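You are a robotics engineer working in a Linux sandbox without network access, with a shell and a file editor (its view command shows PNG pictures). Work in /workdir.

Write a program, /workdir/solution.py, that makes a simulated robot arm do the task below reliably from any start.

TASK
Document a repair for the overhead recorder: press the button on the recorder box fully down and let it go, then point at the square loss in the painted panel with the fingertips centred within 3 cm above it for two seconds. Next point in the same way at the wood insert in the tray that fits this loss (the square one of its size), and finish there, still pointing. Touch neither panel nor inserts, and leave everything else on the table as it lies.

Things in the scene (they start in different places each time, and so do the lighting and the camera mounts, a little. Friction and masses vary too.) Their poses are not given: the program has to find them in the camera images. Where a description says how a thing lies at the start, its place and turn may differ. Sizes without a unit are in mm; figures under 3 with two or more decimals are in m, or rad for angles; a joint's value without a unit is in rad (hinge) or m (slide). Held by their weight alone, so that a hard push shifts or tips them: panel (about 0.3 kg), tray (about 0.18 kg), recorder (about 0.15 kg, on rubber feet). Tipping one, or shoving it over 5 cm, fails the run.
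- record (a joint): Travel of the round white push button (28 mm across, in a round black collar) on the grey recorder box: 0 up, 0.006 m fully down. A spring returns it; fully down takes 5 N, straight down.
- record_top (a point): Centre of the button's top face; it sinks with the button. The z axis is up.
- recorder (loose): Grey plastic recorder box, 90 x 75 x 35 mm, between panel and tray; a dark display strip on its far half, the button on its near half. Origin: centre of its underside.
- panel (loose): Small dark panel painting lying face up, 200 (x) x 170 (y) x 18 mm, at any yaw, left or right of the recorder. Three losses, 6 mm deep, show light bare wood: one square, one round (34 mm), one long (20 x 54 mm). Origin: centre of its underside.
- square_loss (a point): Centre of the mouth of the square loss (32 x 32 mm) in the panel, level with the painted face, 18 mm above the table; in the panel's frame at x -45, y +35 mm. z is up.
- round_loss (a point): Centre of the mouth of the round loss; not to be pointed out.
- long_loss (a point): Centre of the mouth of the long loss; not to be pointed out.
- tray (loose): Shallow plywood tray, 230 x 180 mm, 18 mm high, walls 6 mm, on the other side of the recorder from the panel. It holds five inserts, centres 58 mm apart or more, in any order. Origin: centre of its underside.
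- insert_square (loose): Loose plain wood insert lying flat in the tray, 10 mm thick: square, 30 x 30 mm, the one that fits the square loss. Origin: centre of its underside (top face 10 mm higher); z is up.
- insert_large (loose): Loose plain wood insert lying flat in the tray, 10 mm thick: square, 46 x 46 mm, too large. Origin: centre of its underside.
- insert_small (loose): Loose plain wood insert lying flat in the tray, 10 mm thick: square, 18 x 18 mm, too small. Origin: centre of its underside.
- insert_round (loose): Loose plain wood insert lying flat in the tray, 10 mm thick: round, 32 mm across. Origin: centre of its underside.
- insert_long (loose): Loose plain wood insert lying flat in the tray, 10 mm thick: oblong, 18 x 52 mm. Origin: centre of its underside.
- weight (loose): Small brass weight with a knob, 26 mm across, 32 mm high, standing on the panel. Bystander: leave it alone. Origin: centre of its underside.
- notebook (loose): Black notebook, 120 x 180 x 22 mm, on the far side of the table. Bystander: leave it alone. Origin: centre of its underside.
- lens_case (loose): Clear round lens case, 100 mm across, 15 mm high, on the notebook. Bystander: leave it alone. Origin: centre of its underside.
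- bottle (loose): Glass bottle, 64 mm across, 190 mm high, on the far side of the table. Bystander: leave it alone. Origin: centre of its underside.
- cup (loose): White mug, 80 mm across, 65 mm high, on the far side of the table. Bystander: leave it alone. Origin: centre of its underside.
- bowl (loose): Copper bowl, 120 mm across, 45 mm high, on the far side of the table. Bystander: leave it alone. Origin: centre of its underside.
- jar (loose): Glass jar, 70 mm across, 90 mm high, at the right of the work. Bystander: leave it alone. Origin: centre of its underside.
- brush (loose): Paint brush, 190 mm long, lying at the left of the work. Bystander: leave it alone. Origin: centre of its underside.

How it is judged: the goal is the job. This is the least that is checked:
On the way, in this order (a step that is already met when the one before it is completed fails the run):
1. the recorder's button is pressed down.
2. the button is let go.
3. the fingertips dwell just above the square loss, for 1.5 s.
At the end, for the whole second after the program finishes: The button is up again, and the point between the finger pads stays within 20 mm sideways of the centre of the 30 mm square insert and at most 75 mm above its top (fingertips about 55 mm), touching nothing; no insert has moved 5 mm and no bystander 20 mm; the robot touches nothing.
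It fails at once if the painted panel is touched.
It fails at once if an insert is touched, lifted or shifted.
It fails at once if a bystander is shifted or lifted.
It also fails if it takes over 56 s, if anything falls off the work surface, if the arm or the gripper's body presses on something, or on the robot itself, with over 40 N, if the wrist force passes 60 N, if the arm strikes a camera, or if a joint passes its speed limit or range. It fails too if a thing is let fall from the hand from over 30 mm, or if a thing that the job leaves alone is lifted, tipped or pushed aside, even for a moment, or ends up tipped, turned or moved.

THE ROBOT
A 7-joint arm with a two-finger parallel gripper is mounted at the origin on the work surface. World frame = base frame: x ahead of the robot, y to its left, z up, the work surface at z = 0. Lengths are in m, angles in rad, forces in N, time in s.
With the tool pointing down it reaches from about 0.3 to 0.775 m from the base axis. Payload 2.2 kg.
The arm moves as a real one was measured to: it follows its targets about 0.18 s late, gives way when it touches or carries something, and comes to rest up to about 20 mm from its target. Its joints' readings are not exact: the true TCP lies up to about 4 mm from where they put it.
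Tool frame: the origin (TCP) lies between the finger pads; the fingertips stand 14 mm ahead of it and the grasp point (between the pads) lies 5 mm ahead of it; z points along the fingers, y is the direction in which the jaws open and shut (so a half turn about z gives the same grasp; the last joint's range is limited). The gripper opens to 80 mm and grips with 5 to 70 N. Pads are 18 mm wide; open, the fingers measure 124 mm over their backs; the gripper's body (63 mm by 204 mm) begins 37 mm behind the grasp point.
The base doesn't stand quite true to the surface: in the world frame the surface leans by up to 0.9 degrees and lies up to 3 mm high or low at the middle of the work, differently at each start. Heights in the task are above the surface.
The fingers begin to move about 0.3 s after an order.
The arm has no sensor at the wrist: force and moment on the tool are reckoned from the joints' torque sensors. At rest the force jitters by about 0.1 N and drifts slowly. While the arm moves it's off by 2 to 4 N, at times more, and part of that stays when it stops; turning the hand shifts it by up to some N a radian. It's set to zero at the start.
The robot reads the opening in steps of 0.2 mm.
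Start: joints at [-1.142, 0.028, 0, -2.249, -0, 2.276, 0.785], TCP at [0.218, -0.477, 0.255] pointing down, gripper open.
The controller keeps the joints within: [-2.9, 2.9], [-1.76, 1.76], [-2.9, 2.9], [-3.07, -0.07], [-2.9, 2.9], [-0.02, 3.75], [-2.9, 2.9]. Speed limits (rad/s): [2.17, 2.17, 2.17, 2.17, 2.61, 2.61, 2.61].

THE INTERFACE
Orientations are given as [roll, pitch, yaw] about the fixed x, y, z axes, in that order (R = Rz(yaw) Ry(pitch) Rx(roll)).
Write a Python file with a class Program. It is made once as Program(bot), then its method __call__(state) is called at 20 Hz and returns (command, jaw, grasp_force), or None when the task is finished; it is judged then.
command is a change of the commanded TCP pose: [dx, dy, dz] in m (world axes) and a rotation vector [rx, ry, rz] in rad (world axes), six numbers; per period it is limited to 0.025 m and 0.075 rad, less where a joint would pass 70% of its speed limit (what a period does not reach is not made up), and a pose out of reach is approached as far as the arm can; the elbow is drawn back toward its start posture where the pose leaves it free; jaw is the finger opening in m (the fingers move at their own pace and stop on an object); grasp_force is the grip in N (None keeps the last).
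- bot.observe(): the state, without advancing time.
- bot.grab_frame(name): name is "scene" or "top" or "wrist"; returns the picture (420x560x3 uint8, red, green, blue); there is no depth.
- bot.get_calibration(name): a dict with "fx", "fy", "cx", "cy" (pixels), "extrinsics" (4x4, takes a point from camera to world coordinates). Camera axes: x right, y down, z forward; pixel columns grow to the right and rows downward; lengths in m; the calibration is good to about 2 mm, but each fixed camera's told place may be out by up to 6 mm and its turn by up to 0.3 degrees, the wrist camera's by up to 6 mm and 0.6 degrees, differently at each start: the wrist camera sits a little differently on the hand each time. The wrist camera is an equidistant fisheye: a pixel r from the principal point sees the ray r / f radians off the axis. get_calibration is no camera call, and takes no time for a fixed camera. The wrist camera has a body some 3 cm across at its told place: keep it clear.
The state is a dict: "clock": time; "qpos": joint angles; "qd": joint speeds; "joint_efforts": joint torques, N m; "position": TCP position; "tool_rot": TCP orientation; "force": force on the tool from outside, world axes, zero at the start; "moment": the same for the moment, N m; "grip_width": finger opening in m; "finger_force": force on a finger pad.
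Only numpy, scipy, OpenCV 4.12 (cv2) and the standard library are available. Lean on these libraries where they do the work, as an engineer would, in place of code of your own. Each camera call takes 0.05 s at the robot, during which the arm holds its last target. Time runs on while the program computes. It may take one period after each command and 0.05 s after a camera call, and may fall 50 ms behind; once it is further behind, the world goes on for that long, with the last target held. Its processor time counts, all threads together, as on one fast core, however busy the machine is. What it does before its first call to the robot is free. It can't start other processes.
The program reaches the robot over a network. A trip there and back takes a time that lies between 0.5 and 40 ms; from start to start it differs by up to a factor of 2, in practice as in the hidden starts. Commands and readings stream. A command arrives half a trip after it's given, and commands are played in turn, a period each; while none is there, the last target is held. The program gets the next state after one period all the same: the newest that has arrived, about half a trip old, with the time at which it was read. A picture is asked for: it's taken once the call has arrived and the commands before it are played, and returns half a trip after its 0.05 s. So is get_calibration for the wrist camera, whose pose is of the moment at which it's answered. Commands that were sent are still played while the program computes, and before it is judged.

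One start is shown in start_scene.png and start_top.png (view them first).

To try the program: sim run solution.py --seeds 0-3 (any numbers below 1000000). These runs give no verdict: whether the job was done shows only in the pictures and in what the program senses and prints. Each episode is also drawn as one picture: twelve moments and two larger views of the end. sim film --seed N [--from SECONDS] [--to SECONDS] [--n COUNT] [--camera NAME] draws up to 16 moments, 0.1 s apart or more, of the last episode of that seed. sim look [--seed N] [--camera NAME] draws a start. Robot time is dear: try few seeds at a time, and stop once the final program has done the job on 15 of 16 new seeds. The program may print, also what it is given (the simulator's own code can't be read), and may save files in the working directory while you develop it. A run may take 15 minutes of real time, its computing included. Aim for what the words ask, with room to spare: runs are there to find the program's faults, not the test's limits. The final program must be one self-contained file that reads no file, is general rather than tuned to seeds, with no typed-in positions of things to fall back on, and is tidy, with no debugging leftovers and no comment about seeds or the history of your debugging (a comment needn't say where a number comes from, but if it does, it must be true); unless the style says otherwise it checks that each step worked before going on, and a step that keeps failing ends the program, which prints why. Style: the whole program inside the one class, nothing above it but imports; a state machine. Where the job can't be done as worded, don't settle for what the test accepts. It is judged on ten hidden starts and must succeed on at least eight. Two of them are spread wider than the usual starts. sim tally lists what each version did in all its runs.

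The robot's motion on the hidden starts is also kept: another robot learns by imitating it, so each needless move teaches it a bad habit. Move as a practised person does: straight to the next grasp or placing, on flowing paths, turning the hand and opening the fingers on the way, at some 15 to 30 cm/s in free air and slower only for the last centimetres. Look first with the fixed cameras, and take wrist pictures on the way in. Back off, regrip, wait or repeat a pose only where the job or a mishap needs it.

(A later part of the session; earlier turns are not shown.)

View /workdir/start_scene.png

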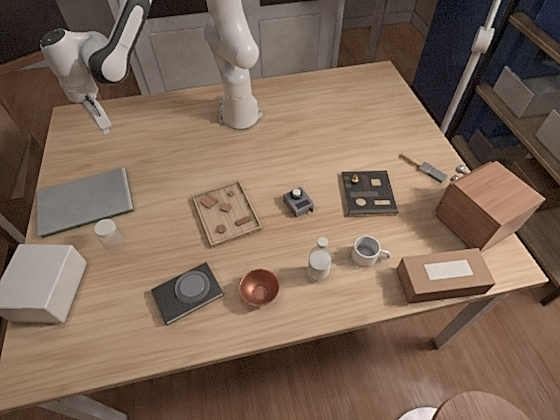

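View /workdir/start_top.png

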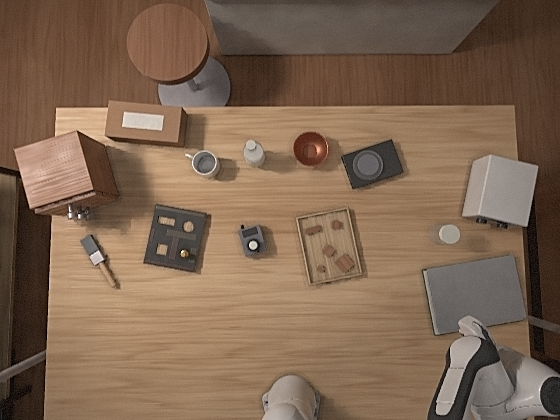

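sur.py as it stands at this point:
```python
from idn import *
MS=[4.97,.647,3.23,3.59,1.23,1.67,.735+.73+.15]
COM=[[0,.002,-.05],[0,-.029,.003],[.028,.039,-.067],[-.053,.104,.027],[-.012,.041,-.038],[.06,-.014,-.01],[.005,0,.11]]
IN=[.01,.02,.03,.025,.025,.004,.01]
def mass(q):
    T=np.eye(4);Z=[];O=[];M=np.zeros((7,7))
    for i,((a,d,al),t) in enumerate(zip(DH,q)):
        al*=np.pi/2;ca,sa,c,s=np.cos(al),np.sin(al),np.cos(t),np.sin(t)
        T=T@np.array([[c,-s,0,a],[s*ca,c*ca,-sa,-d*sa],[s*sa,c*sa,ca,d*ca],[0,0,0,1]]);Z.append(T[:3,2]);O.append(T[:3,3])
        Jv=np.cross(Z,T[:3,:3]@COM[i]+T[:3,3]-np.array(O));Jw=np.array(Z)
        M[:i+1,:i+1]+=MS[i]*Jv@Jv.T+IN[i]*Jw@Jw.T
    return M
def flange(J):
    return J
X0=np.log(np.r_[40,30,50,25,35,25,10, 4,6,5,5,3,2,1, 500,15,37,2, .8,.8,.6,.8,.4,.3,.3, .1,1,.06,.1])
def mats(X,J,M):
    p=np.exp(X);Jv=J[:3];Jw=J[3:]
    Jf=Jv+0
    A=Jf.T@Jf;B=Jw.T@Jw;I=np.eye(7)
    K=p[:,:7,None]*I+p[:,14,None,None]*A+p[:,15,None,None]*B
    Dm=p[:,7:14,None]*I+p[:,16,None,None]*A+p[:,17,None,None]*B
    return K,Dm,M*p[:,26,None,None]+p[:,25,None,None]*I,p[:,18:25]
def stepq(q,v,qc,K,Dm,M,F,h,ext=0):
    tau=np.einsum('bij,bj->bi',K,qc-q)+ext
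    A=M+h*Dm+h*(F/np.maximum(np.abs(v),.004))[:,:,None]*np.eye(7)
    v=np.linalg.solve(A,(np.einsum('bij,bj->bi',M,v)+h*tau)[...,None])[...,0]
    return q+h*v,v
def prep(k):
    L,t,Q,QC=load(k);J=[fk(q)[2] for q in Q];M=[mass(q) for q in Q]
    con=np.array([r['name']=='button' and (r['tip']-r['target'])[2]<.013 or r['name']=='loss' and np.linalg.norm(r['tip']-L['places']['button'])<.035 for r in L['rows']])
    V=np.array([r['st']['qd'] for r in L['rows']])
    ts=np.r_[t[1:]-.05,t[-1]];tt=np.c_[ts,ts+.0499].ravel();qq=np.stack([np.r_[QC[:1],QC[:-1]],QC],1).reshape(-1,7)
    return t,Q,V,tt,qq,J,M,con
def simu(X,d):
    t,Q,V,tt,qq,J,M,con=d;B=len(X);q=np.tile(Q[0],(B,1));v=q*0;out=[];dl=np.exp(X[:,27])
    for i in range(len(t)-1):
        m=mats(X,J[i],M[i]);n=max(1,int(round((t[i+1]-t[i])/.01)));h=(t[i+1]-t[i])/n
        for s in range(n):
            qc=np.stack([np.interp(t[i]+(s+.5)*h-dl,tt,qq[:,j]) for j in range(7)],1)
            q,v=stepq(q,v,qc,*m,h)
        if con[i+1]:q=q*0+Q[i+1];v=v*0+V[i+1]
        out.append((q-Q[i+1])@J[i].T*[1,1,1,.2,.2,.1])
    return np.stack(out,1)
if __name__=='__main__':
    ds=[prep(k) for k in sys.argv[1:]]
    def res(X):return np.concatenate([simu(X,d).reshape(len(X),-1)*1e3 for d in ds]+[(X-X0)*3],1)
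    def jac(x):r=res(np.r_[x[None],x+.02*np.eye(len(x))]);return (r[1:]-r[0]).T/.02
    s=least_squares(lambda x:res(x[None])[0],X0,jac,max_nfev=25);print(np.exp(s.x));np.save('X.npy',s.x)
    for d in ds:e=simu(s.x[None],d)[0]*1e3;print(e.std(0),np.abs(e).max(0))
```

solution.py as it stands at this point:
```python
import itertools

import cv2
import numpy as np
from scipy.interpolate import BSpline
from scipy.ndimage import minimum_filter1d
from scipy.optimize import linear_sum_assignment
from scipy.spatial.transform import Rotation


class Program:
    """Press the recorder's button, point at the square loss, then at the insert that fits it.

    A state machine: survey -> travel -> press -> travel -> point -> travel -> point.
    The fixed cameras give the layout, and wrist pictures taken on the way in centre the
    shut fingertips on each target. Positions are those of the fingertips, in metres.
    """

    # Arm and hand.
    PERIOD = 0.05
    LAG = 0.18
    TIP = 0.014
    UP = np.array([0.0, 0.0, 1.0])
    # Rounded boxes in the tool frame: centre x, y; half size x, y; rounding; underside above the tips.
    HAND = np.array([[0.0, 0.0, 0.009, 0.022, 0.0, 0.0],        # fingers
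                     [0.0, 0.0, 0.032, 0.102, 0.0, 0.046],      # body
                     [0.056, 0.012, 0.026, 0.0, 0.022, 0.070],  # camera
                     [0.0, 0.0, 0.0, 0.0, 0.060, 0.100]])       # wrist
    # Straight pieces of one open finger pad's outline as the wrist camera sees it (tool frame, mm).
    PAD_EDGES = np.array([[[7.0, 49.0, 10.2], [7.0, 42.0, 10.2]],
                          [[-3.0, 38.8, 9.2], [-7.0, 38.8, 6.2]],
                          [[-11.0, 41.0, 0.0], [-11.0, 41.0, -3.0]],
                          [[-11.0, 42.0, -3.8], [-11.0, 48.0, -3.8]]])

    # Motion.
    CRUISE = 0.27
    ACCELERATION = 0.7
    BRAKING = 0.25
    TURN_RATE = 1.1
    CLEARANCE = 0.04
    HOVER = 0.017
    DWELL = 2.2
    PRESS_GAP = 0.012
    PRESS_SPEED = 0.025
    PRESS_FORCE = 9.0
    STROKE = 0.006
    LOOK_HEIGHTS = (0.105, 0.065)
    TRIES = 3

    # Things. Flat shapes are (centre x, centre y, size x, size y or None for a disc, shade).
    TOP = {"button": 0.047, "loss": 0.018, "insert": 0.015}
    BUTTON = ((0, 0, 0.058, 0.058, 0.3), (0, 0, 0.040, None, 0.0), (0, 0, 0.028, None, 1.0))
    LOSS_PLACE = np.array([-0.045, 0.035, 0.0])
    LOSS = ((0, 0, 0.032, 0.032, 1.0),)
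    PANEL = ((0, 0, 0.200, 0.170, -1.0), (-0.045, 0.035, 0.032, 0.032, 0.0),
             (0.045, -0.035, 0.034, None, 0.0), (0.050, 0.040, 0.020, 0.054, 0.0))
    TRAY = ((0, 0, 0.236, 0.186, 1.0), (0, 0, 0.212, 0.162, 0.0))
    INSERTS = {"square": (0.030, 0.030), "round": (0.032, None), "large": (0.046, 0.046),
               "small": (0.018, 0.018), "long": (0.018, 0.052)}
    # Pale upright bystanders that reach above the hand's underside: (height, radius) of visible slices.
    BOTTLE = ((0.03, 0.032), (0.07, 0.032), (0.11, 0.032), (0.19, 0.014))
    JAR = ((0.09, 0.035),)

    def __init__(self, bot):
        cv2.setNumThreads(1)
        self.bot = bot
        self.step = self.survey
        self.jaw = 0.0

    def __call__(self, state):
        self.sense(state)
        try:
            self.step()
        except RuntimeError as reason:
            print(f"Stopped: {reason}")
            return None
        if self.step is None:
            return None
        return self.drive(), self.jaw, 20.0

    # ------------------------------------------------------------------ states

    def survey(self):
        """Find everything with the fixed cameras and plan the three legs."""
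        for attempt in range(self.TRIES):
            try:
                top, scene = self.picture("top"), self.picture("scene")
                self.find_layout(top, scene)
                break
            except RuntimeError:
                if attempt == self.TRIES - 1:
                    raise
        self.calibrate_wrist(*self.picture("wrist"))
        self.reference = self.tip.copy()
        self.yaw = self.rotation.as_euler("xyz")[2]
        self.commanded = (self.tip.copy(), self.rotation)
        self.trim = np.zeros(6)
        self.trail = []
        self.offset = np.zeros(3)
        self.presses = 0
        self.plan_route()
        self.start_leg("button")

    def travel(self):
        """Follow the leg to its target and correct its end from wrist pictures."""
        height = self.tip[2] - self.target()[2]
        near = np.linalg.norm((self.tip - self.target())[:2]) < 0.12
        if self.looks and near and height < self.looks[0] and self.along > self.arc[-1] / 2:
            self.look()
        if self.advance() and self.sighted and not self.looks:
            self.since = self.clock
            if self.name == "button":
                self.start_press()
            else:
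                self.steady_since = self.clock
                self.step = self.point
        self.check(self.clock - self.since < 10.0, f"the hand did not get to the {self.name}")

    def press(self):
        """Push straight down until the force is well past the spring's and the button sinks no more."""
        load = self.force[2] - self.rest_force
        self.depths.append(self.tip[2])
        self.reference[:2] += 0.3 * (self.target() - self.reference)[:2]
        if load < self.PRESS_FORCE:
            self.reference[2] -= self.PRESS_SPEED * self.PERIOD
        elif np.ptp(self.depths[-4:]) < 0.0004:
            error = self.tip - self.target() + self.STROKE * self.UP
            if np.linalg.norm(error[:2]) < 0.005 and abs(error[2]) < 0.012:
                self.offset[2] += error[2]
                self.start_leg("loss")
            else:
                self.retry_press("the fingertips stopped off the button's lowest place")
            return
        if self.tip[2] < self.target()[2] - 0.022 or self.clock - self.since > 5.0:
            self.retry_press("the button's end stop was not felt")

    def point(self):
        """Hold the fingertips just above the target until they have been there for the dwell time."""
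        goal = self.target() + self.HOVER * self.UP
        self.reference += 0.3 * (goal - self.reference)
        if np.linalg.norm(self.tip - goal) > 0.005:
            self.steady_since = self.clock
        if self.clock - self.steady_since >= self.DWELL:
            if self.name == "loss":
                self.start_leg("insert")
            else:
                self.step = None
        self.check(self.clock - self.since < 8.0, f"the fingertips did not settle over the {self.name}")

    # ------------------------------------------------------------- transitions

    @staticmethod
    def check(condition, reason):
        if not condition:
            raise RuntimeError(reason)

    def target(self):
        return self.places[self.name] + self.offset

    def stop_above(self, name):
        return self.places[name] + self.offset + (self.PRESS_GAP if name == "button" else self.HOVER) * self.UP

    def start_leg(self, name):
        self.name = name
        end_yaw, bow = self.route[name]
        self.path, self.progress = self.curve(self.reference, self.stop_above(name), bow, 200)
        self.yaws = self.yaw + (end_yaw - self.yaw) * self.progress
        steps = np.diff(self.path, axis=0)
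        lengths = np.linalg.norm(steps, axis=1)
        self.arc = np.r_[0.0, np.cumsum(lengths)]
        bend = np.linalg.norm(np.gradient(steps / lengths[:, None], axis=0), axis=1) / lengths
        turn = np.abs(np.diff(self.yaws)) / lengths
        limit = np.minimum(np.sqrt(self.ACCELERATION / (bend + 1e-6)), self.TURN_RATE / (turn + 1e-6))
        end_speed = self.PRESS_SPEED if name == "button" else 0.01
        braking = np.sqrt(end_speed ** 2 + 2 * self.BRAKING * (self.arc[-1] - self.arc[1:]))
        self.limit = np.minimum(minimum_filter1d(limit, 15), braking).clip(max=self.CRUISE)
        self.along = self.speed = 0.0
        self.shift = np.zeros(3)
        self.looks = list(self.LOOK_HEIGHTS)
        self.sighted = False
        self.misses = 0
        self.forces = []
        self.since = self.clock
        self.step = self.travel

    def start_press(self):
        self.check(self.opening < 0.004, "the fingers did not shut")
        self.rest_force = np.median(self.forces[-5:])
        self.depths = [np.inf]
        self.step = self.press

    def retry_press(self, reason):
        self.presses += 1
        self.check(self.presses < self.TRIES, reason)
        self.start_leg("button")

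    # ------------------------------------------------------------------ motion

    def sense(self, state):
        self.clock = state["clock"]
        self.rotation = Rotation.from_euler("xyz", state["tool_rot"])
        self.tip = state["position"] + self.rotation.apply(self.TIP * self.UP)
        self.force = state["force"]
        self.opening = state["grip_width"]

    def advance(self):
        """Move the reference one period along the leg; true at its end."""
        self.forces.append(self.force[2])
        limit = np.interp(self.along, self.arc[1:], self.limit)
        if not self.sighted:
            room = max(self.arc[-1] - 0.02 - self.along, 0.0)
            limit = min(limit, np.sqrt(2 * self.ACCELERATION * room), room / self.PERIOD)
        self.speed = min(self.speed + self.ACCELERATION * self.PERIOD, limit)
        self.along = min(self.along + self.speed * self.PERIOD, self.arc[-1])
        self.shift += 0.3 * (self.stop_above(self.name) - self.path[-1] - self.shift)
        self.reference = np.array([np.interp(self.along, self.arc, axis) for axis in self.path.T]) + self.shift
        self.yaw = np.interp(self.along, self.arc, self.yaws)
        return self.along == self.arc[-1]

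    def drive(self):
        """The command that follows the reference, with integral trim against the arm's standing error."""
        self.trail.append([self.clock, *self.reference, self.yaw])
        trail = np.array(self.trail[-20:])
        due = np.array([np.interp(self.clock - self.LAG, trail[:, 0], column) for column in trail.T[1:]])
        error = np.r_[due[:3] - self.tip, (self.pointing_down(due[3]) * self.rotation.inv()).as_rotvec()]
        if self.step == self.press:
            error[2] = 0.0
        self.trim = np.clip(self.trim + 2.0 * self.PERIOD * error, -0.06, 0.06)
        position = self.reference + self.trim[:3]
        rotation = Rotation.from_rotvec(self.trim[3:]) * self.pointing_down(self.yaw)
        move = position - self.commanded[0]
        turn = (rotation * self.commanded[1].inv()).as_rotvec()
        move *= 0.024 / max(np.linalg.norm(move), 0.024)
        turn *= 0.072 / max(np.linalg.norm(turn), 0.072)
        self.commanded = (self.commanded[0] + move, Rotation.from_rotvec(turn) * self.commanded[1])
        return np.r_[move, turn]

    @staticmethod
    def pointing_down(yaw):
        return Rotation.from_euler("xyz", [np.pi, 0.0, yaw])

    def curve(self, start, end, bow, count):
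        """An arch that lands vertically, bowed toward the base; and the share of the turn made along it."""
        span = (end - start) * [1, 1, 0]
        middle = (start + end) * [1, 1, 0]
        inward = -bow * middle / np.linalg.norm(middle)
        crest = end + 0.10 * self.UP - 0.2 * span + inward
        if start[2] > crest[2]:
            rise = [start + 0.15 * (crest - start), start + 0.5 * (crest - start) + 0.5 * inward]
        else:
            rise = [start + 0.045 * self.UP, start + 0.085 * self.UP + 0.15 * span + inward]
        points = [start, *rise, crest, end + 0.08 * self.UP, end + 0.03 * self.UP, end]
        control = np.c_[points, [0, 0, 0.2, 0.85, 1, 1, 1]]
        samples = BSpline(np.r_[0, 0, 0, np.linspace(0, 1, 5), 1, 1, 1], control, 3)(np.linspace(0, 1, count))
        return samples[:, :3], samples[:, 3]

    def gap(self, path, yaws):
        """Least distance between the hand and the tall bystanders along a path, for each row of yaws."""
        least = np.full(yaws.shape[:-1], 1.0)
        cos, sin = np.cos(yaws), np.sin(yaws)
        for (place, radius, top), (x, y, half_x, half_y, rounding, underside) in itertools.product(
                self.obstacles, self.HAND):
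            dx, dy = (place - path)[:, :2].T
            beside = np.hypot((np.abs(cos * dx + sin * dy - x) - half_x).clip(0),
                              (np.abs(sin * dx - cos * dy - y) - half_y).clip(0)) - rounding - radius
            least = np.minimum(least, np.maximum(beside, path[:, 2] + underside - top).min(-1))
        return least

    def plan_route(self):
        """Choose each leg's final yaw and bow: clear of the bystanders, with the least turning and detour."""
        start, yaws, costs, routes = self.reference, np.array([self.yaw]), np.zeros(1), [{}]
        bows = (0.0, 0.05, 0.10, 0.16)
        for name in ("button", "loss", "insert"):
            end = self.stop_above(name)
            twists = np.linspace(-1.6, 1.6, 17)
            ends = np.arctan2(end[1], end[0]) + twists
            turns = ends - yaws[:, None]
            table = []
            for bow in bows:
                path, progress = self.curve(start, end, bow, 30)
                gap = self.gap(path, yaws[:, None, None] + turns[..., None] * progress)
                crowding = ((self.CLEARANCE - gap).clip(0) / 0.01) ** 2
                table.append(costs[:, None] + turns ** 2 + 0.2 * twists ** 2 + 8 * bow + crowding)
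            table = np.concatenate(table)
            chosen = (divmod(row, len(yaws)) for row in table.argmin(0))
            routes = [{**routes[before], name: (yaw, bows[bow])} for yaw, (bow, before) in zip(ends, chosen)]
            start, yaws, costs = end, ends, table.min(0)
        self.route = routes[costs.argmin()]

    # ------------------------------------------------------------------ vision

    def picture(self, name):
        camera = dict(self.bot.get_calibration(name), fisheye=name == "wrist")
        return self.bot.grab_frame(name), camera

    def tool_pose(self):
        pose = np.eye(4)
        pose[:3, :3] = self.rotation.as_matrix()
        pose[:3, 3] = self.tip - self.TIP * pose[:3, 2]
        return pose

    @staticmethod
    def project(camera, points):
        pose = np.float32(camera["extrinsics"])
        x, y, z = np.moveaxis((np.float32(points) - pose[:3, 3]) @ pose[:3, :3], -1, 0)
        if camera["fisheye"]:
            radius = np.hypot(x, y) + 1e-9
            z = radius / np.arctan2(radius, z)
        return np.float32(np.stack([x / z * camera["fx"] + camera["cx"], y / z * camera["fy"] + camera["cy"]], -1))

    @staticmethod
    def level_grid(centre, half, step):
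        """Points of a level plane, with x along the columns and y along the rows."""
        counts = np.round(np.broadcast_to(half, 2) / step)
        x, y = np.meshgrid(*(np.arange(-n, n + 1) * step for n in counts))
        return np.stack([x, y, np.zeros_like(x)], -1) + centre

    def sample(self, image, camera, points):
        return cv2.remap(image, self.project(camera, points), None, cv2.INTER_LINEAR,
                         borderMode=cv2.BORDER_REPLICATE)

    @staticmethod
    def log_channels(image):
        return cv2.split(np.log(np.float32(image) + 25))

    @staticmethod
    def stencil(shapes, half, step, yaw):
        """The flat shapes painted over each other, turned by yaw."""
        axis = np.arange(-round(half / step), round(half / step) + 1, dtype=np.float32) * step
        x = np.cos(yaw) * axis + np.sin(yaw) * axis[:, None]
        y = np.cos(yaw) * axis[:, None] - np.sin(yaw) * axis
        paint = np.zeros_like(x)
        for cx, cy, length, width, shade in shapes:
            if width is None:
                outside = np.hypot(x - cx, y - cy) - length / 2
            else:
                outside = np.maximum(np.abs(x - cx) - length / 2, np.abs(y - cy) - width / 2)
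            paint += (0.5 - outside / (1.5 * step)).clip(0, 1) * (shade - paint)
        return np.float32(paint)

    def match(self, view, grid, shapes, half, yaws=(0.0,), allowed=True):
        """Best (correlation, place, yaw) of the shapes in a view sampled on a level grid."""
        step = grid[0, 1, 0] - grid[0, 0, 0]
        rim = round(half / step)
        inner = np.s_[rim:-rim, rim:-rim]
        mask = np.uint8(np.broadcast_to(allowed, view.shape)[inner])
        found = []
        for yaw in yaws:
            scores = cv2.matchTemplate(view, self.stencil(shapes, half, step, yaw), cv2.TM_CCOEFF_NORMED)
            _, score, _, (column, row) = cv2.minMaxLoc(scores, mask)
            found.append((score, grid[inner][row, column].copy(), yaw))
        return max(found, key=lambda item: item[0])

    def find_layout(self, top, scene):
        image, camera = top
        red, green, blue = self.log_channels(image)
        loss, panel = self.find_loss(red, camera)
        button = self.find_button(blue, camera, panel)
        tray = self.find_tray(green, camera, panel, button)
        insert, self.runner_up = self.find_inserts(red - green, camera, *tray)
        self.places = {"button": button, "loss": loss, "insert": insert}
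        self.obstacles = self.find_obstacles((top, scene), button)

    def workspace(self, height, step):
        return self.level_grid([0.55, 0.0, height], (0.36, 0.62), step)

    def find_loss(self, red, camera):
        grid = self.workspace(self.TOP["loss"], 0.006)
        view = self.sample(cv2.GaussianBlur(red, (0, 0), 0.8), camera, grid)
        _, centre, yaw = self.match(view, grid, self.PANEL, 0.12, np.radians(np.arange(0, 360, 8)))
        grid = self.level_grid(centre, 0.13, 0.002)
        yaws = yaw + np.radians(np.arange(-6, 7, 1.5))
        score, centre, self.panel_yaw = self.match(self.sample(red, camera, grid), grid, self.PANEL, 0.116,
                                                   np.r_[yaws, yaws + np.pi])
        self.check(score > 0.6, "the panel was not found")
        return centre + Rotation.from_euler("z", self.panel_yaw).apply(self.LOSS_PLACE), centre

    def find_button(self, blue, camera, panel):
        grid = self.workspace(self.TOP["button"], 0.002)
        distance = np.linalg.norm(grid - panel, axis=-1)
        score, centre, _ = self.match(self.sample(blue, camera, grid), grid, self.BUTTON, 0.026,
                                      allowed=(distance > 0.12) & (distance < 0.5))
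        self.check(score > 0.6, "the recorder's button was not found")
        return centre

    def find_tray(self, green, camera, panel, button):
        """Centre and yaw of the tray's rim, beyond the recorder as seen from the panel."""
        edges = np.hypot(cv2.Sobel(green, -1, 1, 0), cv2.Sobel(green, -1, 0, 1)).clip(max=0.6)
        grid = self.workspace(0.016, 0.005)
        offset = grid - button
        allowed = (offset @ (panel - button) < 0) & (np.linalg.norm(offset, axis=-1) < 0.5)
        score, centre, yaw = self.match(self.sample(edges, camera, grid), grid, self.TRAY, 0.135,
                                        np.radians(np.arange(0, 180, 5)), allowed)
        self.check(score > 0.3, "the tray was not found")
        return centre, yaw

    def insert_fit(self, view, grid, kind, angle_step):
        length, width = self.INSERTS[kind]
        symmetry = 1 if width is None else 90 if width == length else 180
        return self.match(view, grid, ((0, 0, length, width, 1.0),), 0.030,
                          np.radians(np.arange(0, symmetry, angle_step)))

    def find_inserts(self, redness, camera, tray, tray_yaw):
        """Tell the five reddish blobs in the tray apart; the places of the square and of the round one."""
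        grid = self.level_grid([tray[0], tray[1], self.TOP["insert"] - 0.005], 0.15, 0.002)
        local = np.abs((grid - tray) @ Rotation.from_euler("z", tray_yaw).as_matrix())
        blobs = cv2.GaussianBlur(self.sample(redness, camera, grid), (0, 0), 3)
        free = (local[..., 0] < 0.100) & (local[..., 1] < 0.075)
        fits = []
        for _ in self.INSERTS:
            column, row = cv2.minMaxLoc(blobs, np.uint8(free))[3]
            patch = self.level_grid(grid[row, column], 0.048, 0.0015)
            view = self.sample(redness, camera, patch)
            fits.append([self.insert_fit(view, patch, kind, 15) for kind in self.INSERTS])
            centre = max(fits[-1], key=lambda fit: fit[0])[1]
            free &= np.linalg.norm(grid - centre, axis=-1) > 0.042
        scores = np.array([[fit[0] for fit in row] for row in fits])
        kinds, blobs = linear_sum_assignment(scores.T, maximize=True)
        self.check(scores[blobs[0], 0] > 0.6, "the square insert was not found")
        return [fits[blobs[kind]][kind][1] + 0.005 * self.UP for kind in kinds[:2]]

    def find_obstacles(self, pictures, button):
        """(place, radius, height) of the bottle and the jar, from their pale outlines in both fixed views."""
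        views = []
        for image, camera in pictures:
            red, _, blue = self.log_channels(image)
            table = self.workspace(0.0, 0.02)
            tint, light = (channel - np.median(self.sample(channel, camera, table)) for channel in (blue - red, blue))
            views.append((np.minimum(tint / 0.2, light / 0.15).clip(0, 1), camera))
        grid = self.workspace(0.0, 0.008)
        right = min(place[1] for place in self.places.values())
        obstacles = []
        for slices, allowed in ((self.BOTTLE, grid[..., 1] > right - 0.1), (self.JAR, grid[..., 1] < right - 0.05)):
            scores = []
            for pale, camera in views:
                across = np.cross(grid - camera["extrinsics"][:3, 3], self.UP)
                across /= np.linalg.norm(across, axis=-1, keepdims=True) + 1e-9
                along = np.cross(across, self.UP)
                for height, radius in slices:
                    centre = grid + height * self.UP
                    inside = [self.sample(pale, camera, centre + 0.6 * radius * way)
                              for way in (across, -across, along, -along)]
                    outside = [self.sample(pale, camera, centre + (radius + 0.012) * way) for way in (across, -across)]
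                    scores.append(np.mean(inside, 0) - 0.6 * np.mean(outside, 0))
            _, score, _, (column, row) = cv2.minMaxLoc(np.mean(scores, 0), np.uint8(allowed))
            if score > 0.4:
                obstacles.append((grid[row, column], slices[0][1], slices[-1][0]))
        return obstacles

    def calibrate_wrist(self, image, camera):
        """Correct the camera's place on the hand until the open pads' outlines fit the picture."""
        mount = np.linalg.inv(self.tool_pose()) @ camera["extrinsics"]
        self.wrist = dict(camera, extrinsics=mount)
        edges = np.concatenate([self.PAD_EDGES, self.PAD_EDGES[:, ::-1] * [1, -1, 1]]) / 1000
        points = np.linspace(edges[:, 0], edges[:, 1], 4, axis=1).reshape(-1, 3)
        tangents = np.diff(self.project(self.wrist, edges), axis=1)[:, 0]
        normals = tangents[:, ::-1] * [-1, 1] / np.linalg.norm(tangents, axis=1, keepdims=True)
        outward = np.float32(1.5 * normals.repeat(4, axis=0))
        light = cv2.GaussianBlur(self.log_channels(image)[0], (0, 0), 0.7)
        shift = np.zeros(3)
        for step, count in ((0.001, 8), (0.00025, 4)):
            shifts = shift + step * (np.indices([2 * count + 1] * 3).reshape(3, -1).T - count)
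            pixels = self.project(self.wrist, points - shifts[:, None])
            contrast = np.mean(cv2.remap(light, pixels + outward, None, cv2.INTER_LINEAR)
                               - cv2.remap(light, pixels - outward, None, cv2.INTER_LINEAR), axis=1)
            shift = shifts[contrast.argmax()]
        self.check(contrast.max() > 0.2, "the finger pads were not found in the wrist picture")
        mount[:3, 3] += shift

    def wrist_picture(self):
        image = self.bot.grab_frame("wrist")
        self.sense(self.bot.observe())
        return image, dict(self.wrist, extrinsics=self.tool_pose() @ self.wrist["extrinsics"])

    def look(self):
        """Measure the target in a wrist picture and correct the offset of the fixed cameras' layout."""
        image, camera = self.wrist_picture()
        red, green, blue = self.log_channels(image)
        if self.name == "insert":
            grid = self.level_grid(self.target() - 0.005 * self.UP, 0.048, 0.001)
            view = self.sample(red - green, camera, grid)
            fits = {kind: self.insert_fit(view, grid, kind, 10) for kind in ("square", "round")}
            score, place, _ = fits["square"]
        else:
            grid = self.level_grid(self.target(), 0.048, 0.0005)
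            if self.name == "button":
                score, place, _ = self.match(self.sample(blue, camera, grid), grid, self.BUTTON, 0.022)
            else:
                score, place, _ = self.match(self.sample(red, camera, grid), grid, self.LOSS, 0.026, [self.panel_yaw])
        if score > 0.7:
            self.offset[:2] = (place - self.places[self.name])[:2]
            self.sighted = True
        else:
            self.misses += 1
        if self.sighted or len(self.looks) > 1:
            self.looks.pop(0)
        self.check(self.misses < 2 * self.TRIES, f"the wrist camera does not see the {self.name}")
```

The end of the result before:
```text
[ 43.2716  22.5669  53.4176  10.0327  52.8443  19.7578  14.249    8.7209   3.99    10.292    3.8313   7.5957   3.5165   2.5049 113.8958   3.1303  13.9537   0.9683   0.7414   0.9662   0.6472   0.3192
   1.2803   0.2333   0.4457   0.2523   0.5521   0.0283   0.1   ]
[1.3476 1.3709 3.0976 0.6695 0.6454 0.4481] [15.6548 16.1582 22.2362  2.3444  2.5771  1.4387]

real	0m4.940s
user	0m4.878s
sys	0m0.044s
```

```bash
cd /workdir; python3 - <<'E'
s=open('sur.py').read()
s=s.replace("ts=np.r_[t[1:]-.05,t[-1]];","ts=np.r_[t[1]-.05,t[1:]];t=np.array([r['st']['clock'] for r in L['rows']]);")
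s+="    plot(d[0][1:],[('e',list(e.T[:3])),('r',list(e.T[3:]))])\n"
open('sur.py','w').write(s)
E
OMP_NUM_THREADS=1 python3 sur.py 12
```

```text
[ 44.0529  38.5493  85.6356  14.1809  80.6876  26.6432  14.0476   7.3547   5.8352  15.0401   5.0405   9.3085   3.988    2.1086 176.8981   2.6524  18.4931   1.2469   0.6855   1.509    0.7669   0.4824
   2.033    0.3043   0.4311   0.1783   0.6122   0.0617   0.1   ]
[0.8338 0.691  1.9581 0.7035 0.609  0.5041] [3.0156 2.0717 8.4288 2.4092 1.7516 1.6293]
```

```bash
cd /workdir; cat > tune.py <<'E'
from sur import *
from solution import Program
import itertools
X=np.load('X.npy')
L=pickle.load(open('L/12.pkl','rb'));q0=L['rows'][0]['st']['qpos']
def refs(places):
    p=Program(None);p.sense(L['rows'][0]['st']);p.places=dict(zip(('button','loss','insert'),np.array(places)));p.offset=np.zeros(3);p.reference=p.tip.copy();p.yaw=-1.142;p.obstacles=[];p.plan_route();out=[]
    for n in p.places:
        p.start_leg(n);p.sighted=True;looks=[.07,.04]
        while not p.advance():
            rem=p.arc[-1]-p.along
            out.append([*p.reference,p.yaw,rem<.012])
            if looks and rem<looks[0]:looks.pop(0);out.append([*p.reference,p.yaw,-1]);out.append(out[-1])
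        out+=[[*p.reference,p.yaw,1]]*(10 if n=='button' else 40)
    return np.array(out)
def run(ref,G,Xs):
    # G: P,I,D,tau,delay,Prot,FF,lead
    B=len(G);q=np.tile(q0,(B,1));v=q*0;qc=q.copy();qn=q0.copy();hist=[q.copy()]*30
    P,I,Dg,tau,dl,Pr,FF,lead=G.T[:,:,None];trim=np.zeros((B,6));laste=trim*0;E=[];U=[];Q=[]
    m=np.tile(q0,(B,1));mh=[m]*30;dn=np.round(np.exp(Xs[:,27])/.01).astype(int);dm=np.round(dl[:,0]/.01).astype(int);ar=np.arange(B)
    for r in ref:
        ql=qn.copy()
        for i in range(2):
            p,Rm,J=fk(qn);Ji=np.linalg.pinv(J);qn=qn+Ji@np.r_[r[:3]+[0,0,.014]-p,(R.from_euler('xyz',[np.pi,0,r[3]])*R.from_matrix(Rm).inv()).as_rotvec()]
        Jm=fk(q.mean(0))[2]
        e=(np.array(mh[-30:])[29-dm,ar]-q)@Jm.T;last=qc
        if r[4]>=0:
            trim=trim+I*.05*e*np.c_[np.ones((B,3)),np.ones((B,3))*.3]
            u=trim+np.c_[P,P,P,Pr,Pr,Pr]*e+Dg*(e-laste)/.05*[1,1,1,0,0,0];laste=e
            K=mats(X[None],Jm,np.eye(7))[0][0]
            ff=FF*(np.linalg.solve(K,np.exp(X[18:25])*np.tanh((qn-ql)/.05/.04))@Jm.T)
            qc=qn+(u+ff)@Ji.T+lead*(qn-ql)/.05
        mm=mats(Xs,Jm,mass(qn))
        for s in range(5):
            hist.append(last+(qc-last)*(s+1)/5);m=m+(ql+(qn-ql)*(s+1)/5-m)*(1-np.exp(-.01/tau));mh.append(m)
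            q,v=stepq(q,v,np.array(hist[-30:])[29-dn,ar],*mm,.01)
        E.append((q-qn)@J.T);U.append(qc@J.T*0+(qc-last)@J.T)
    return np.array(E),np.array(U)
RS=[refs(x) for x in ([[.57,-.05,.055],[.6,.13,.018],[.57,-.26,.015]],[[.65,0,.055],[.55,-.25,.018],[.5,.35,.015]],[[.48,0,.055],[.62,.3,.018],[.45,-.3,.015]])]
G=np.array(list(itertools.product([0,.7,1.2,2],[0,1.5,3],[0,.08],[.1,.15],[.06],[0,.7],[0,.8],[0,.06])))
out=[]
for dd,fr in((0,1),(.04,1.3)):
    Xs=np.tile(X,(len(G),1));Xs[:,27]=np.log(np.exp(X[27])+dd);Xs[:,18:25]+=np.log(fr)
    o=[]
    for ref in RS:
        E,U=run(ref,G,Xs);f=ref[:,4]==1;f2=f&np.roll(f,10);lat=np.linalg.norm(E[...,:2],axis=-1)*1e3
        o.append([lat[f&np.roll(f,4)].max(0),lat[f2].mean(0),-E[f][...,2].min(0)*1e3,np.abs(E[f2][...,2]).mean(0)*1e3,np.abs(np.diff(U[...,:3],axis=0)).mean((0,2))*1e3])
    out.append(np.mean(o,0).T)
out=np.hstack(out);c=out@np.tile([1,1,1,.5,3],2)
np.set_printoptions(precision=2)
for ffv in(0,.8):
    for i in [i for i in np.argsort(c) if G[i,6]==ffv][:10]:print(G[i],out[i],c[i].round(1))
print(G[0],out[0])
E
time OMP_NUM_THREADS=1 python3 tune.py
```

```text
[0.   0.   0.   0.1  0.06 0.7  0.   0.06] [ 8.32  3.77 -1.91  3.51  0.4  12.67  2.76 -1.48  4.11  0.4 ] 30.4
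[0.   0.   0.   0.1  0.06 0.7  0.   0.  ] [ 8.59  3.88 -2.43  3.66  0.38 12.92  3.38 -2.59  4.92  0.39] 30.4
[0.   0.   0.   0.15 0.06 0.7  0.   0.  ] [ 8.58  4.01 -1.84  3.47  0.38 12.75  3.34 -2.21  4.65  0.38] 31.0
[0.   0.   0.   0.15 0.06 0.7  0.   0.06] [ 8.31  3.85 -1.36  3.39  0.4  12.49  2.8  -1.    3.88  0.4 ] 31.1
[0.   0.   0.   0.1  0.06 0.   0.   0.06] [ 8.39  3.94 -1.3   3.4   0.4  13.33  3.43 -0.27  3.24  0.4 ] 33.2
[0.   0.   0.   0.15 0.06 0.   0.   0.06] [ 8.39  3.94 -1.3   3.4   0.4  13.33  3.43 -0.27  3.24  0.4 ] 33.2
[0.   0.   0.   0.15 0.06 0.   0.   0.  ] [ 8.74  4.45 -1.17  3.38  0.38 13.74  3.8  -0.31  3.01  0.38] 34.7
[0.   0.   0.   0.1  0.06 0.   0.   0.  ] [ 8.74  4.45 -1.17  3.38  0.38 13.74  3.8  -0.31  3.01  0.38] 34.7
[0.7  0.   0.   0.15 0.06 0.7  0.   0.06] [ 6.59  2.33 -1.21  3.3   3.31 15.58  3.66  1.78  3.14  4.83] 56.4
[0.7  0.   0.   0.15 0.06 0.   0.   0.06] [ 6.95  2.56 -1.54  3.09  2.99 18.49  3.47  0.82  2.7   4.74] 56.8
[0.   0.   0.   0.15 0.06 0.7  0.8  0.  ] [ 5.1   2.82 -0.77  2.39  1.83 10.4   3.78 -0.95  4.96  2.2 ] 36.1
[0.   0.   0.   0.15 0.06 0.7  0.8  0.06] [ 5.28  2.19  0.82  1.74  1.84 10.01  3.05 -0.17  4.18  2.21] 36.3
[0.   0.   0.   0.1  0.06 0.7  0.8  0.06] [4.84 2.32 0.81 1.95 1.84 9.83 3.35 0.05 4.51 2.21] 36.6
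[0.   0.   0.   0.1  0.06 0.   0.8  0.06] [ 5.61  2.25  0.83  1.98  1.84 10.4   3.12 -0.11  2.69  2.21] 36.6
[0.   0.   0.   0.15 0.06 0.   0.8  0.06] [ 5.61  2.25  0.83  1.98  1.84 10.4   3.12 -0.11  2.69  2.21] 36.6
[0.   0.   0.   0.1  0.06 0.7  0.8  0.  ] [ 4.81  3.1  -0.76  2.56  1.83 10.13  4.12 -0.82  5.58  2.2 ] 36.7
[0.   0.   0.   0.1  0.06 0.   0.8  0.  ] [ 6.01  3.01 -0.79  2.31  1.83 11.3   3.52 -0.23  2.89  2.2 ] 37.5
[0.   0.   0.   0.15 0.06 0.   0.8  0.  ] [ 6.01  3.01 -0.79  2.31  1.83 11.3   3.52 -0.23  2.89  2.2 ] 37.5
[0.7  0.   0.   0.15 0.06 0.7  0.8  0.06] [ 5.15  2.11 -0.46  2.19  3.91 13.4   3.67  1.95  3.86  6.08] 58.8
[0.7  0.   0.   0.15 0.06 0.   0.8  0.06] [ 5.91  2.52 -0.64  2.62  3.71 14.3   3.48  2.43  2.56  5.97] 59.6
[0.   0.   0.   0.1  0.06 0.   0.   0.  ] [ 8.74  4.45 -1.17  3.38  0.38 13.74  3.8  -0.31  3.01  0.38]

real	0m4.595s
user	0m4.498s
sys	0m0.084s
```

```bash
cd /workdir; sed -i 's/fk(q.mean(0))/fk(np.median(q,0))/' tune.py; OMP_NUM_THREADS=1 python3 tune.py
```

```text
[0.7  0.   0.   0.15 0.06 0.   0.   0.06] [ 5.19  2.37 -2.1   3.02  0.51  6.54  3.09 -2.03  3.46  0.56] 19.5
[0.7  0.   0.   0.15 0.06 0.7  0.   0.06] [ 5.32  2.47 -2.13  3.03  0.51  6.86  3.18 -2.3   3.58  0.56] 19.9
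[0.7  0.   0.   0.15 0.06 0.   0.   0.  ] [ 5.41  2.26 -1.9   2.69  0.5   7.08  2.88 -1.19  3.13  0.55] 20.6
[0.7  0.   0.   0.1  0.06 0.   0.   0.06] [ 5.26  1.99 -0.94  2.07  0.52  6.69  2.65 -0.36  2.47  0.58] 20.9
[0.7  0.   0.   0.15 0.06 0.7  0.   0.  ] [ 5.53  2.36 -1.95  2.7   0.5   7.22  2.99 -1.38  3.24  0.56] 20.9
[0.7  0.   0.   0.1  0.06 0.7  0.   0.06] [ 5.39  2.1  -1.03  2.07  0.52  7.08  2.74 -0.58  2.61  0.59] 21.4
[0.7  1.5  0.   0.15 0.06 0.   0.   0.06] [ 6.81  2.48 -0.39  2.56  0.54  5.13  2.14  0.48  1.71  0.6 ] 22.2
[0.7  1.5  0.   0.1  0.06 0.7  0.   0.06] [4.15 1.47 0.47 0.89 0.55 6.02 2.66 3.21 0.81 0.63] 22.4
[0.7  0.   0.   0.1  0.06 0.   0.   0.  ] [ 5.49  1.89 -0.34  1.78  0.51  7.17  2.46  0.48  2.16  0.59] 22.4
[0.7  0.   0.08 0.15 0.06 0.   0.   0.06] [ 5.19  2.62 -2.21  3.08  0.89  6.9   2.93 -2.2   3.66  1.08] 22.5
[0.7  0.   0.   0.15 0.06 0.   0.8  0.06] [ 3.48  1.6  -1.    1.81  0.64  5.04  2.41 -0.89  2.3   0.68] 16.6
[0.7  0.   0.   0.15 0.06 0.7  0.8  0.06] [ 3.5   1.66 -1.06  1.8   0.64  5.18  2.49 -0.96  2.42  0.68] 16.9
[0.7  0.   0.   0.15 0.06 0.   0.8  0.  ] [ 3.84  1.68 -0.93  1.86  0.62  5.36  2.43 -0.38  2.25  0.67] 17.9
[0.7  0.   0.08 0.15 0.06 0.   0.8  0.06] [ 2.86  1.61 -1.28  1.7   0.98  4.66  1.82  0.2   1.99  1.18] 18.2
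[0.7  0.   0.   0.15 0.06 0.7  0.8  0.  ] [ 3.82  1.75 -0.97  1.84  0.62  5.53  2.49 -0.35  2.34  0.67] 18.2
[0.7  0.   0.08 0.15 0.06 0.7  0.8  0.06] [ 2.86  1.62 -1.23  1.62  0.98  4.94  1.81  0.19  2.08  1.21] 18.6
[0.7  1.5  0.   0.1  0.06 0.7  0.8  0.06] [3.82 1.43 0.15 1.48 0.66 4.11 1.84 1.85 0.98 0.74] 18.6
[0.7  1.5  0.   0.15 0.06 0.7  0.8  0.  ] [ 3.87  1.35 -0.58  1.97  0.64  4.92  2.05  1.5   1.24  0.7 ] 18.7
[0.7  1.5  0.   0.1  0.06 0.   0.8  0.06] [3.94 1.43 0.26 1.44 0.66 4.14 1.86 1.87 0.79 0.73] 18.8
[0.7  0.   0.08 0.15 0.06 0.   0.8  0.  ] [ 3.14  1.88 -1.51  2.05  0.97  4.96  2.07 -0.6   2.3   1.27] 18.8
[0.   0.   0.   0.1  0.06 0.   0.   0.  ] [ 8.57  5.18 -3.46  4.48  0.38 10.57  7.1  -5.38  6.3   0.38]
```

```bash
cd /workdir; python3 - <<'E'
s=open('solution.py').read()
def between(a,b,new):
    global s
    i=s.index(a);j=s.index(b,i) if b else len(s);s=s[:i]+new+s[j:]
def rep(a,b):
    global s
    assert s.count(a)==1,a
    s=s.replace(a,b)
rep("""    The fixed cameras give the layout, and wrist pictures taken on the way in centre the
    shut fingertips on each target. Positions are those of the fingertips, in metres.
""","""    The fixed cameras give the layout, and wrist pictures taken on the way in centre the
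    shut fingertips on each target. After a poor picture or press, the state recover lifts
    the hand and looks again. Positions are those of the fingertips, in metres.
""")
rep("    LAG = 0.18\n","""    # The arm's response, a delay and a first-order lag, as equally weighted delays.
    LAGS = 0.06 - 0.11 * np.log(np.linspace(0.05, 0.95, 10))
""")
rep("""    LOOK_HEIGHTS = (0.105, 0.065)
""","""    LOOK_HEIGHTS = {"button": (0.12, 0.07), "loss": (0.085,), "insert": (0.09,)}
    RECOVERY_HEIGHT = 0.08
""")
rep("""    CLEARANCE =""","""    FEEDBACK = np.repeat([0.8, 0.5], 3)
    TRIM_RATE = np.repeat([1.3, 0.5], 3)
    TRIM_DEAD_BAND = np.repeat([0.0005, 0.008], 3)
    CLEARANCE =""")
rep('"button": 0.047','"button": 0.056')
rep("BUTTON = ((0, 0, 0.058, 0.058, 0.3), (0, 0, 0.040, None, 0.0)","BUTTON = ((0, 0, 0.080, None, 0.25), (0, 0, 0.040, None, 0.0)")
between("        self.trail = []","    def point(self)",'''        self.trail = [[self.clock, *self.reference, self.yaw]]
        self.offset = np.zeros(3)
        self.mishaps = dict.fromkeys(self.places, 0)
        self.plan_route(("button", "loss", "insert"))
        self.start_leg("button")

    def travel(self):
        """Follow the leg to its target, and correct its end from wrist pictures on the way down."""
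        height = self.tip[2] - self.target()[2]
        arrived = self.advance()
        if self.looks and self.arc[-1] - self.along < 0.10 and height < self.looks[0] and self.in_view():
            self.looks.pop(0)
            self.look()
        elif arrived and self.looks:
            self.start_recovery(f"the {self.name} did not come into view")
        elif arrived and self.name != "button":
            self.steady_since = self.clock
            self.enter(self.point)
        elif arrived and np.linalg.norm((self.tip - self.target())[:2]) < 0.004:
            self.check(self.opening < 0.004, "the fingers did not shut")
            self.rest_force = np.median(self.forces[-6:])
            self.depths = [np.inf]
            self.enter(self.press)
        self.check(self.clock - self.since < 10.0, f"the hand did not get to the {self.name}")

    def press(self):
        """Push straight down until the force is well past the spring's and the button sinks no more."""
        load = self.force[2] - self.rest_force
        error = self.tip - self.target() + self.STROKE * self.UP
        self.depths.append(self.tip[2])
        if load > self.PRESS_FORCE and np.ptp(self.depths[-3:]) < 0.0003:
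            if np.linalg.norm(error[:2]) < 0.007 and abs(error[2]) < 0.012:
                self.offset[2] += error[2]
                self.reference[2] = self.tip[2]
                self.start_leg("loss")
            else:
                self.start_recovery("the fingertips stopped away from the button's lowest place")
        elif error[2] < -0.014 or self.clock - self.since > 5.0:
            self.start_recovery("the button's end stop was not felt")
        elif load < self.PRESS_FORCE:
            self.reference[2] -= self.PRESS_SPEED * self.PERIOD * (1.0 if load < 4.0 else 0.5)

''')
between("    # ------------------------------------------------------------- transitions","    # ------------------------------------------------------------------ motion",'''    def recover(self):
        """Rise to where the wrist camera sees the target well, look, and come down again."""
        goal = self.target() + self.RECOVERY_HEIGHT * self.UP
        way = goal - self.reference
        if way[2] > 0.03:
            way[:2] = 0.0
        self.reference += way * min(0.3, 0.008 / (np.linalg.norm(way) + 1e-9))
        self.check(self.clock - self.since < 5.0, f"the hand did not rise over the {self.name}")
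        if np.linalg.norm(self.tip - goal) < 0.006:
            self.follow(np.linspace(self.reference, self.stop_above(self.name), 50), np.full(50, self.yaw), ())
            self.look()

    # ------------------------------------------------------------- transitions

    @staticmethod
    def check(condition, reason):
        if not condition:
            raise RuntimeError(reason)

    def enter(self, step):
        self.step = step
        self.since = self.clock

    def target(self):
        return self.places[self.name] + self.offset

    def stop_above(self, name):
        return self.places[name] + self.offset + (self.PRESS_GAP if name == "button" else self.HOVER) * self.UP

    def start_leg(self, name):
        self.name = name
        end_yaw, bow = self.route[name]
        path, progress = self.curve(self.reference, self.stop_above(name), bow, 200)
        self.follow(path, self.yaw + (end_yaw - self.yaw) * progress, self.LOOK_HEIGHTS[name])

    def follow(self, path, yaws, looks):
        """Set off along a path, with speed limits for its bends, the hand's turn and the landing."""
        self.path, self.yaws, self.looks = path, yaws, list(looks)
        steps = np.diff(path, axis=0)
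        lengths = np.linalg.norm(steps, axis=1)
        self.arc = np.r_[0.0, np.cumsum(lengths)]
        bend = np.linalg.norm(np.gradient(steps / lengths[:, None], axis=0), axis=1) / lengths
        turn = np.abs(np.diff(yaws)) / lengths
        limit = np.minimum(np.sqrt(self.ACCELERATION / (bend + 1e-6)), self.TURN_RATE / (turn + 1e-6))
        braking = np.sqrt(self.PRESS_SPEED ** 2 + 2 * self.BRAKING * (self.arc[-1] - self.arc[1:]))
        self.limit = np.minimum(minimum_filter1d(limit, 15), braking).clip(max=self.CRUISE)
        self.along = self.speed = 0.0
        self.shift = np.zeros(3)
        self.forces = []
        self.enter(self.travel)

    def count_mishap(self, reason):
        self.mishaps[self.name] += 1
        self.check(self.mishaps[self.name] <= self.TRIES, reason)

    def start_recovery(self, reason):
        self.count_mishap(reason)
        self.enter(self.recover)

''')
between("        limit = np.interp(self.along","        self.speed = min","        limit = np.interp(self.along, self.arc[1:], self.limit)\n")
between("    def drive(self)","        move = position",'''    def drive(self):
        """The command that follows the reference, with feedback against the joints' friction."""
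        self.trail += [[self.clock + 1e-3, *self.trail[-1][1:]], [self.clock + self.PERIOD, *self.reference, self.yaw]]
        times, *columns = np.transpose(self.trail[-30:])
        due = np.array([np.interp(self.clock - self.LAGS, times, column).mean() for column in columns])
        error = np.r_[due[:3] - self.tip, (self.pointing_down(due[3]) * self.rotation.inv()).as_rotvec()]
        if self.step != self.press:
            excess = error - error.clip(-self.TRIM_DEAD_BAND, self.TRIM_DEAD_BAND)
            self.trim = np.clip(self.trim + self.TRIM_RATE * self.PERIOD * excess, -0.03, 0.03)
        correction = self.trim + self.FEEDBACK * error.clip(-0.02, 0.02)
        position = self.reference + correction[:3]
        rotation = Rotation.from_rotvec(correction[3:]) * self.pointing_down(self.yaw)
''')
between("        crest = end","    def gap(",'''        crest = end + 0.10 * self.UP - 0.15 * span + inward
        if start[2] > crest[2]:
            rise = [start + share * (crest - start) for share in (0.1, 0.3, 0.65)]
        else:
            rise = [start + 0.025 * self.UP, start + 0.06 * self.UP, start + 0.085 * self.UP + 0.2 * span + inward]
        points = [start, *rise, crest, end + 0.08 * self.UP, end + 0.03 * self.UP, end]
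        control = np.c_[points, [0, 0, 0.05, 0.35, 0.9, 1, 1, 1]]
        samples = BSpline(np.r_[0, 0, 0, np.linspace(0, 1, 6), 1, 1, 1], control, 3)(np.linspace(0, 1, count))
        return samples[:, :3], samples[:, 3]

''')
rep("def plan_route(self)","def plan_route(self, names)")
rep('''        for name in ("button", "loss", "insert"):
            end = self.stop_above(name)
            twists = np.linspace(-1.6, 1.6, 17)
            ends = np.arctan2(end[1], end[0]) + twists
''','''        for name in names:
            end = self.stop_above(name)
            twists = self.YAWS - np.arctan2(end[1], end[0])
            ends, twists = self.YAWS[np.abs(twists) < 1.7], twists[np.abs(twists) < 1.7]
''')
rep("costs[:, None] + turns ** 2 + 0.2 * twists ** 2 + 8 * bow + crowding","costs[:, None] + np.abs(turns) + twists ** 2 + 8 * bow + crowding")
rep("    CLEARANCE =","    YAWS = np.radians(np.arange(-120, 121, 10))\n    CLEARANCE =")
rep("self.find_loss(red, camera)","self.find_loss(red - blue, camera)")
between("    def find_loss","        _, centre, yaw",'''    def find_loss(self, warmth, camera):
        """The square loss and the panel's centre. Colour tells wood from paint even where the paint glares."""
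        grid = self.workspace(self.TOP["loss"], 0.006)
        view = self.sample(cv2.GaussianBlur(warmth, (0, 0), 0.8), camera, grid)
''')
rep("self.sample(red, camera, grid), grid, self.PANEL","self.sample(warmth, camera, grid), grid, self.PANEL")
between("    def look(self)",None,'''    def in_view(self):
        """Whether the wrist camera sees the whole target in front of the fingers."""
        ahead, _, depth = self.rotation.inv().apply(self.target() - self.tip)
        lens_ahead, _, lens_depth = self.wrist["extrinsics"][:3, 3] - self.TIP * self.UP
        return (lens_ahead - ahead + 0.022) / (depth - lens_depth) < (lens_ahead - 0.009) / -lens_depth

    def look(self):
        """Measure the target in a wrist picture and correct the offset of the fixed cameras' layout."""
        image, camera = self.wrist_picture()
        red, green, blue = self.log_channels(image)
        # A loss or an insert seen aslant is centred half way down its sides.
        if self.name == "button":
            grid = self.level_grid(self.target(), 0.048, 0.0005)
            score, place, _ = self.match(self.sample(blue, camera, grid), grid, self.BUTTON, 0.021)
        elif self.name == "loss":
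            grid = self.level_grid(self.target() - 0.003 * self.UP, 0.048, 0.0005)
            score, place, _ = self.match(self.sample(red - blue, camera, grid), grid, self.LOSS, 0.026,
                                         [self.panel_yaw])
        else:
            grid = self.level_grid(self.target() - 0.005 * self.UP, 0.052, 0.001)
            view = self.sample(red - green, camera, grid)
            fits = {kind: self.insert_fit(view, grid, kind, 6) for kind in self.INSERTS}
            kind = max(fits, key=lambda kind: fits[kind][0])
            score, place, _ = fits[kind]
            if score > 0.7 and kind != "square":
                self.count_mishap("no insert looks like the 30 mm square")
                self.places["insert"], self.runner_up = self.runner_up, self.places["insert"]
                self.plan_route(("insert",))
                self.start_leg("insert")
                return
        if score > 0.7:
            self.offset[:2] = (place - self.places[self.name])[:2]
        elif not self.looks:
            self.start_recovery(f"the wrist camera does not see the {self.name}")
''')
open('solution.py','w').write(s)
t=open('tail.txt').read()
t=t.replace("m=s.misses;","m=s.mishaps[s.name];s.sc=[];").replace("'miss',s.misses-m","'miss',s.mishaps[s.name]-m,np.round(s.sc,2)").replace("yaw=s.yaw,","yaw=s.yaw,rc=s.commanded[1],")
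t=t.replace("    def look(s)","    def match(s,*a,**k):\n        r=super().match(*a,**k); s.__dict__.setdefault('sc',[]).append(r[0]); return r\n    def look(s)")
open('tail.txt','w').write(t)
E
OMP_NUM_THREADS=1 python3 off.py; cat solution.py tail.txt > dbg.py; sim run dbg.py --seeds 0-1
```

```text
0 0.17s 0.83 0.85 0.47 ins [0.91 0.92 0.87 0.91 0.91] marg 0.017 0.011 0.69 [(-10, 0.0), (-10, 0.0), (-10, 0.0)] [0.146 0.047 0.047] 2
1 0.16s 0.83 0.82 0.47 ins [0.91 0.94 0.92 0.86 0.91] marg 0.031 0.019 1.10 [(-20, 0.0), (-20, 0.0), (0, 0.0)] [0.073 0.073 0.132] 2
2 0.16s 0.86 0.88 0.54 ins [0.9  0.95 0.91 0.87 0.91] marg 0.036 0.019 0.68 [(-10, 0.0), (-10, 0.0), (-10, 0.0)] [0.194 0.188 0.087] 2
3 0.17s 0.88 0.84 0.51 ins [0.91 0.95 0.9  0.85 0.94] marg 0.029 0.025 0.88 [(-10, 0.0), (-10, 0.0), (-10, 0.0)] [0.131 0.062 0.041] 2
4 0.16s 0.84 0.84 0.51 ins [0.9  0.94 0.9  0.85 0.94] marg 0.033 0.023 0.81 [(-20, 0.0), (-20, 0.0), (-20, 0.0)] [0.131 0.092 0.036] 2
5 0.16s 0.81 0.82 0.48 ins [0.85 0.96 0.86 0.83 0.84] marg 0.055 0.024 0.82 [(-20, 0.0), (-20, 0.0), (10, 0.0)] [0.051 0.051 0.106] 2
6 0.16s 0.84 0.87 0.45 ins [0.77 0.85 0.83 0.82 0.8 ] marg 0.071 -0.017 0.87 [(-20, 0.0), (-20, 0.0), (0, 0.0)] [0.203 0.153 0.089] 2
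7 0.16s 0.84 0.81 0.47 ins [0.9  0.95 0.87 0.87 0.91] marg 0.021 0.022 0.86 [(0, 0.0), (0, 0.0), (0, 0.0)] [0.195 0.195 0.197] 2
8 0.16s 0.85 0.88 0.45 ins [0.85 0.87 0.9  0.76 0.81] marg 0.033 -0.027 1.11 [(-20, 0.0), (-20, 0.0), (-20, 0.0)] [0.052 0.046 0.089] 2
9 0.16s 0.84 0.84 0.46 ins [0.84 0.9  0.93 0.8  0.87] marg 0.052 -0.000 0.76 [(-10, 0.0), (-10, 0.0), (0, 0.0)] [0.188 0.189 0.068] 2
10 0.16s 0.83 0.86 0.40 ins [0.89 0.89 0.86 0.86 0.9 ] marg 0.031 -0.005 0.87 [(-59, 0.0), (-59, 0.05), (-59, 0.05)] [0.083 0.037 0.037] 2
11 0.16s 0.86 0.88 0.49 ins [0.91 0.92 0.87 0.91 0.87] marg 0.032 0.016 1.00 [(-20, 0.0), (-20, 0.0), (-20, 0.0)] [0.177 0.11  0.07 ] 2
12 0.16s 0.83 0.85 0.47 ins [0.91 0.92 0.87 0.91 0.91] marg 0.017 0.011 0.69 [(-10, 0.0), (-10, 0.0), (-10, 0.0)] [0.146 0.047 0.047] 2
[ 0.1346 -0.5385  0.1538] [2.3567 2.1658 2.4623]
seed 0: ran (18.65 s, 0.17 s of it while the program computed)
  peaks (forces smoothed over 0.04 s; joint_speed as a share of its limit): {'wrist_N': 15.39, 'joint_speed': 0.25}
  printed:
    0.00 travel button tip [ 217.7 -476.1  239.1] off [0. 0. 0.]
    look button t 2.62 rel [-46. -49. 107.] off [2.5 5.5 0. ] miss 0 [0.76] cpu 0.003
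    look button t 3.22 rel [-0.  4. 49.] off [2.5 5.5 0. ] miss 1 [0.69] cpu 0.004
    3.22 recover button tip [570.5 -40.3 104.7] off [2.5 5.5 0. ]
    look button t 4.15 rel [ 5. 13. 76.] off [-5. -5.  0.] miss 0 [0.8] cpu 0.004
    4.15 travel button tip [568.2 -42.  131.7] off [-5. -5.  0.]
    4.85 press button tip [561.5 -54.8  83.1] off [-5. -5.  0.]
    6.05 travel loss tip [563.5 -54.9  52.4] off [-5.  -5.   2.4]
    look loss t 7.83 rel [-12.  -5.  62.] off [ 2.5 -3.   2.4] miss 0 [0.97] cpu 0.007
    8.13 point loss tip [597.7 131.2  48.3] off [ 2.5 -3.   2.4]
    11.78 travel insert tip [605.9 131.   36.3] off [ 2.5 -3.   2.4]
    look insert t 14.17 rel [-3.  1. 69.] off [-1.5 -5.   2.4] miss 0 [0.95 0.87 0.54 0.57 0.58] cpu 0.052
    14.57 point insert tip [ 572.9 -256.8   53.3] off [-1.5 -5.   2.4]
    17.32 None insert tip [ 574.3 -259.1   32.5] off [-1.5 -5.   2.4]
    log 13
seed 1: ran (18.97 s, 0.18 s of it while the program computed)
  peaks (forces smoothed over 0.04 s; joint_speed as a share of its limit): {'wrist_N': 11.07, 'joint_speed': 0.31}
  printed:
    0.00 travel button tip [ 217.7 -476.1  239.1] off [0. 0. 0.]
    look button t 2.83 rel [-66. -37. 107.] off [14.5 -7.   0. ] miss 0 [0.8] cpu 0.003
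    look button t 3.42 rel [ 1.  8. 47.] off [ 13.  -14.5   0. ] miss 0 [0.78] cpu 0.003
    4.17 press button tip [684.7 -81.   66.3] off [ 13.  -14.5   0. ]
    5.58 travel loss tip [684.1 -79.2  49.6] off [ 13.  -14.5  -0.4]
    look loss t 7.46 rel [ 3.  3. 65.] off [  3.5 -15.   -0.4] miss 0 [0.86] cpu 0.007
    7.81 point loss tip [ 538.  -260.5   49.3] off [  3.5 -15.   -0.4]
    10.66 travel insert tip [ 535.5 -264.2   33.5] off [  3.5 -15.   -0.4]
    look insert t 13.44 rel [-10.  -8.  78.] off [ 7.5 -9.  -0.4] miss 0 [0.96 0.9  0.62 0.59 0.62] cpu 0.057
    13.89 point insert tip [510.3 262.5  50.8] off [ 7.5 -9.  -0.4]
    17.64 None insert tip [516.8 263.8  30.9] off [ 7.5 -9.  -0.4]
    log 14
seed 0 drawn, picture: /workdir/pics/film_15_0.png
seed 1 drawn, picture: /workdir/pics/film_15_1.png
2 run
```

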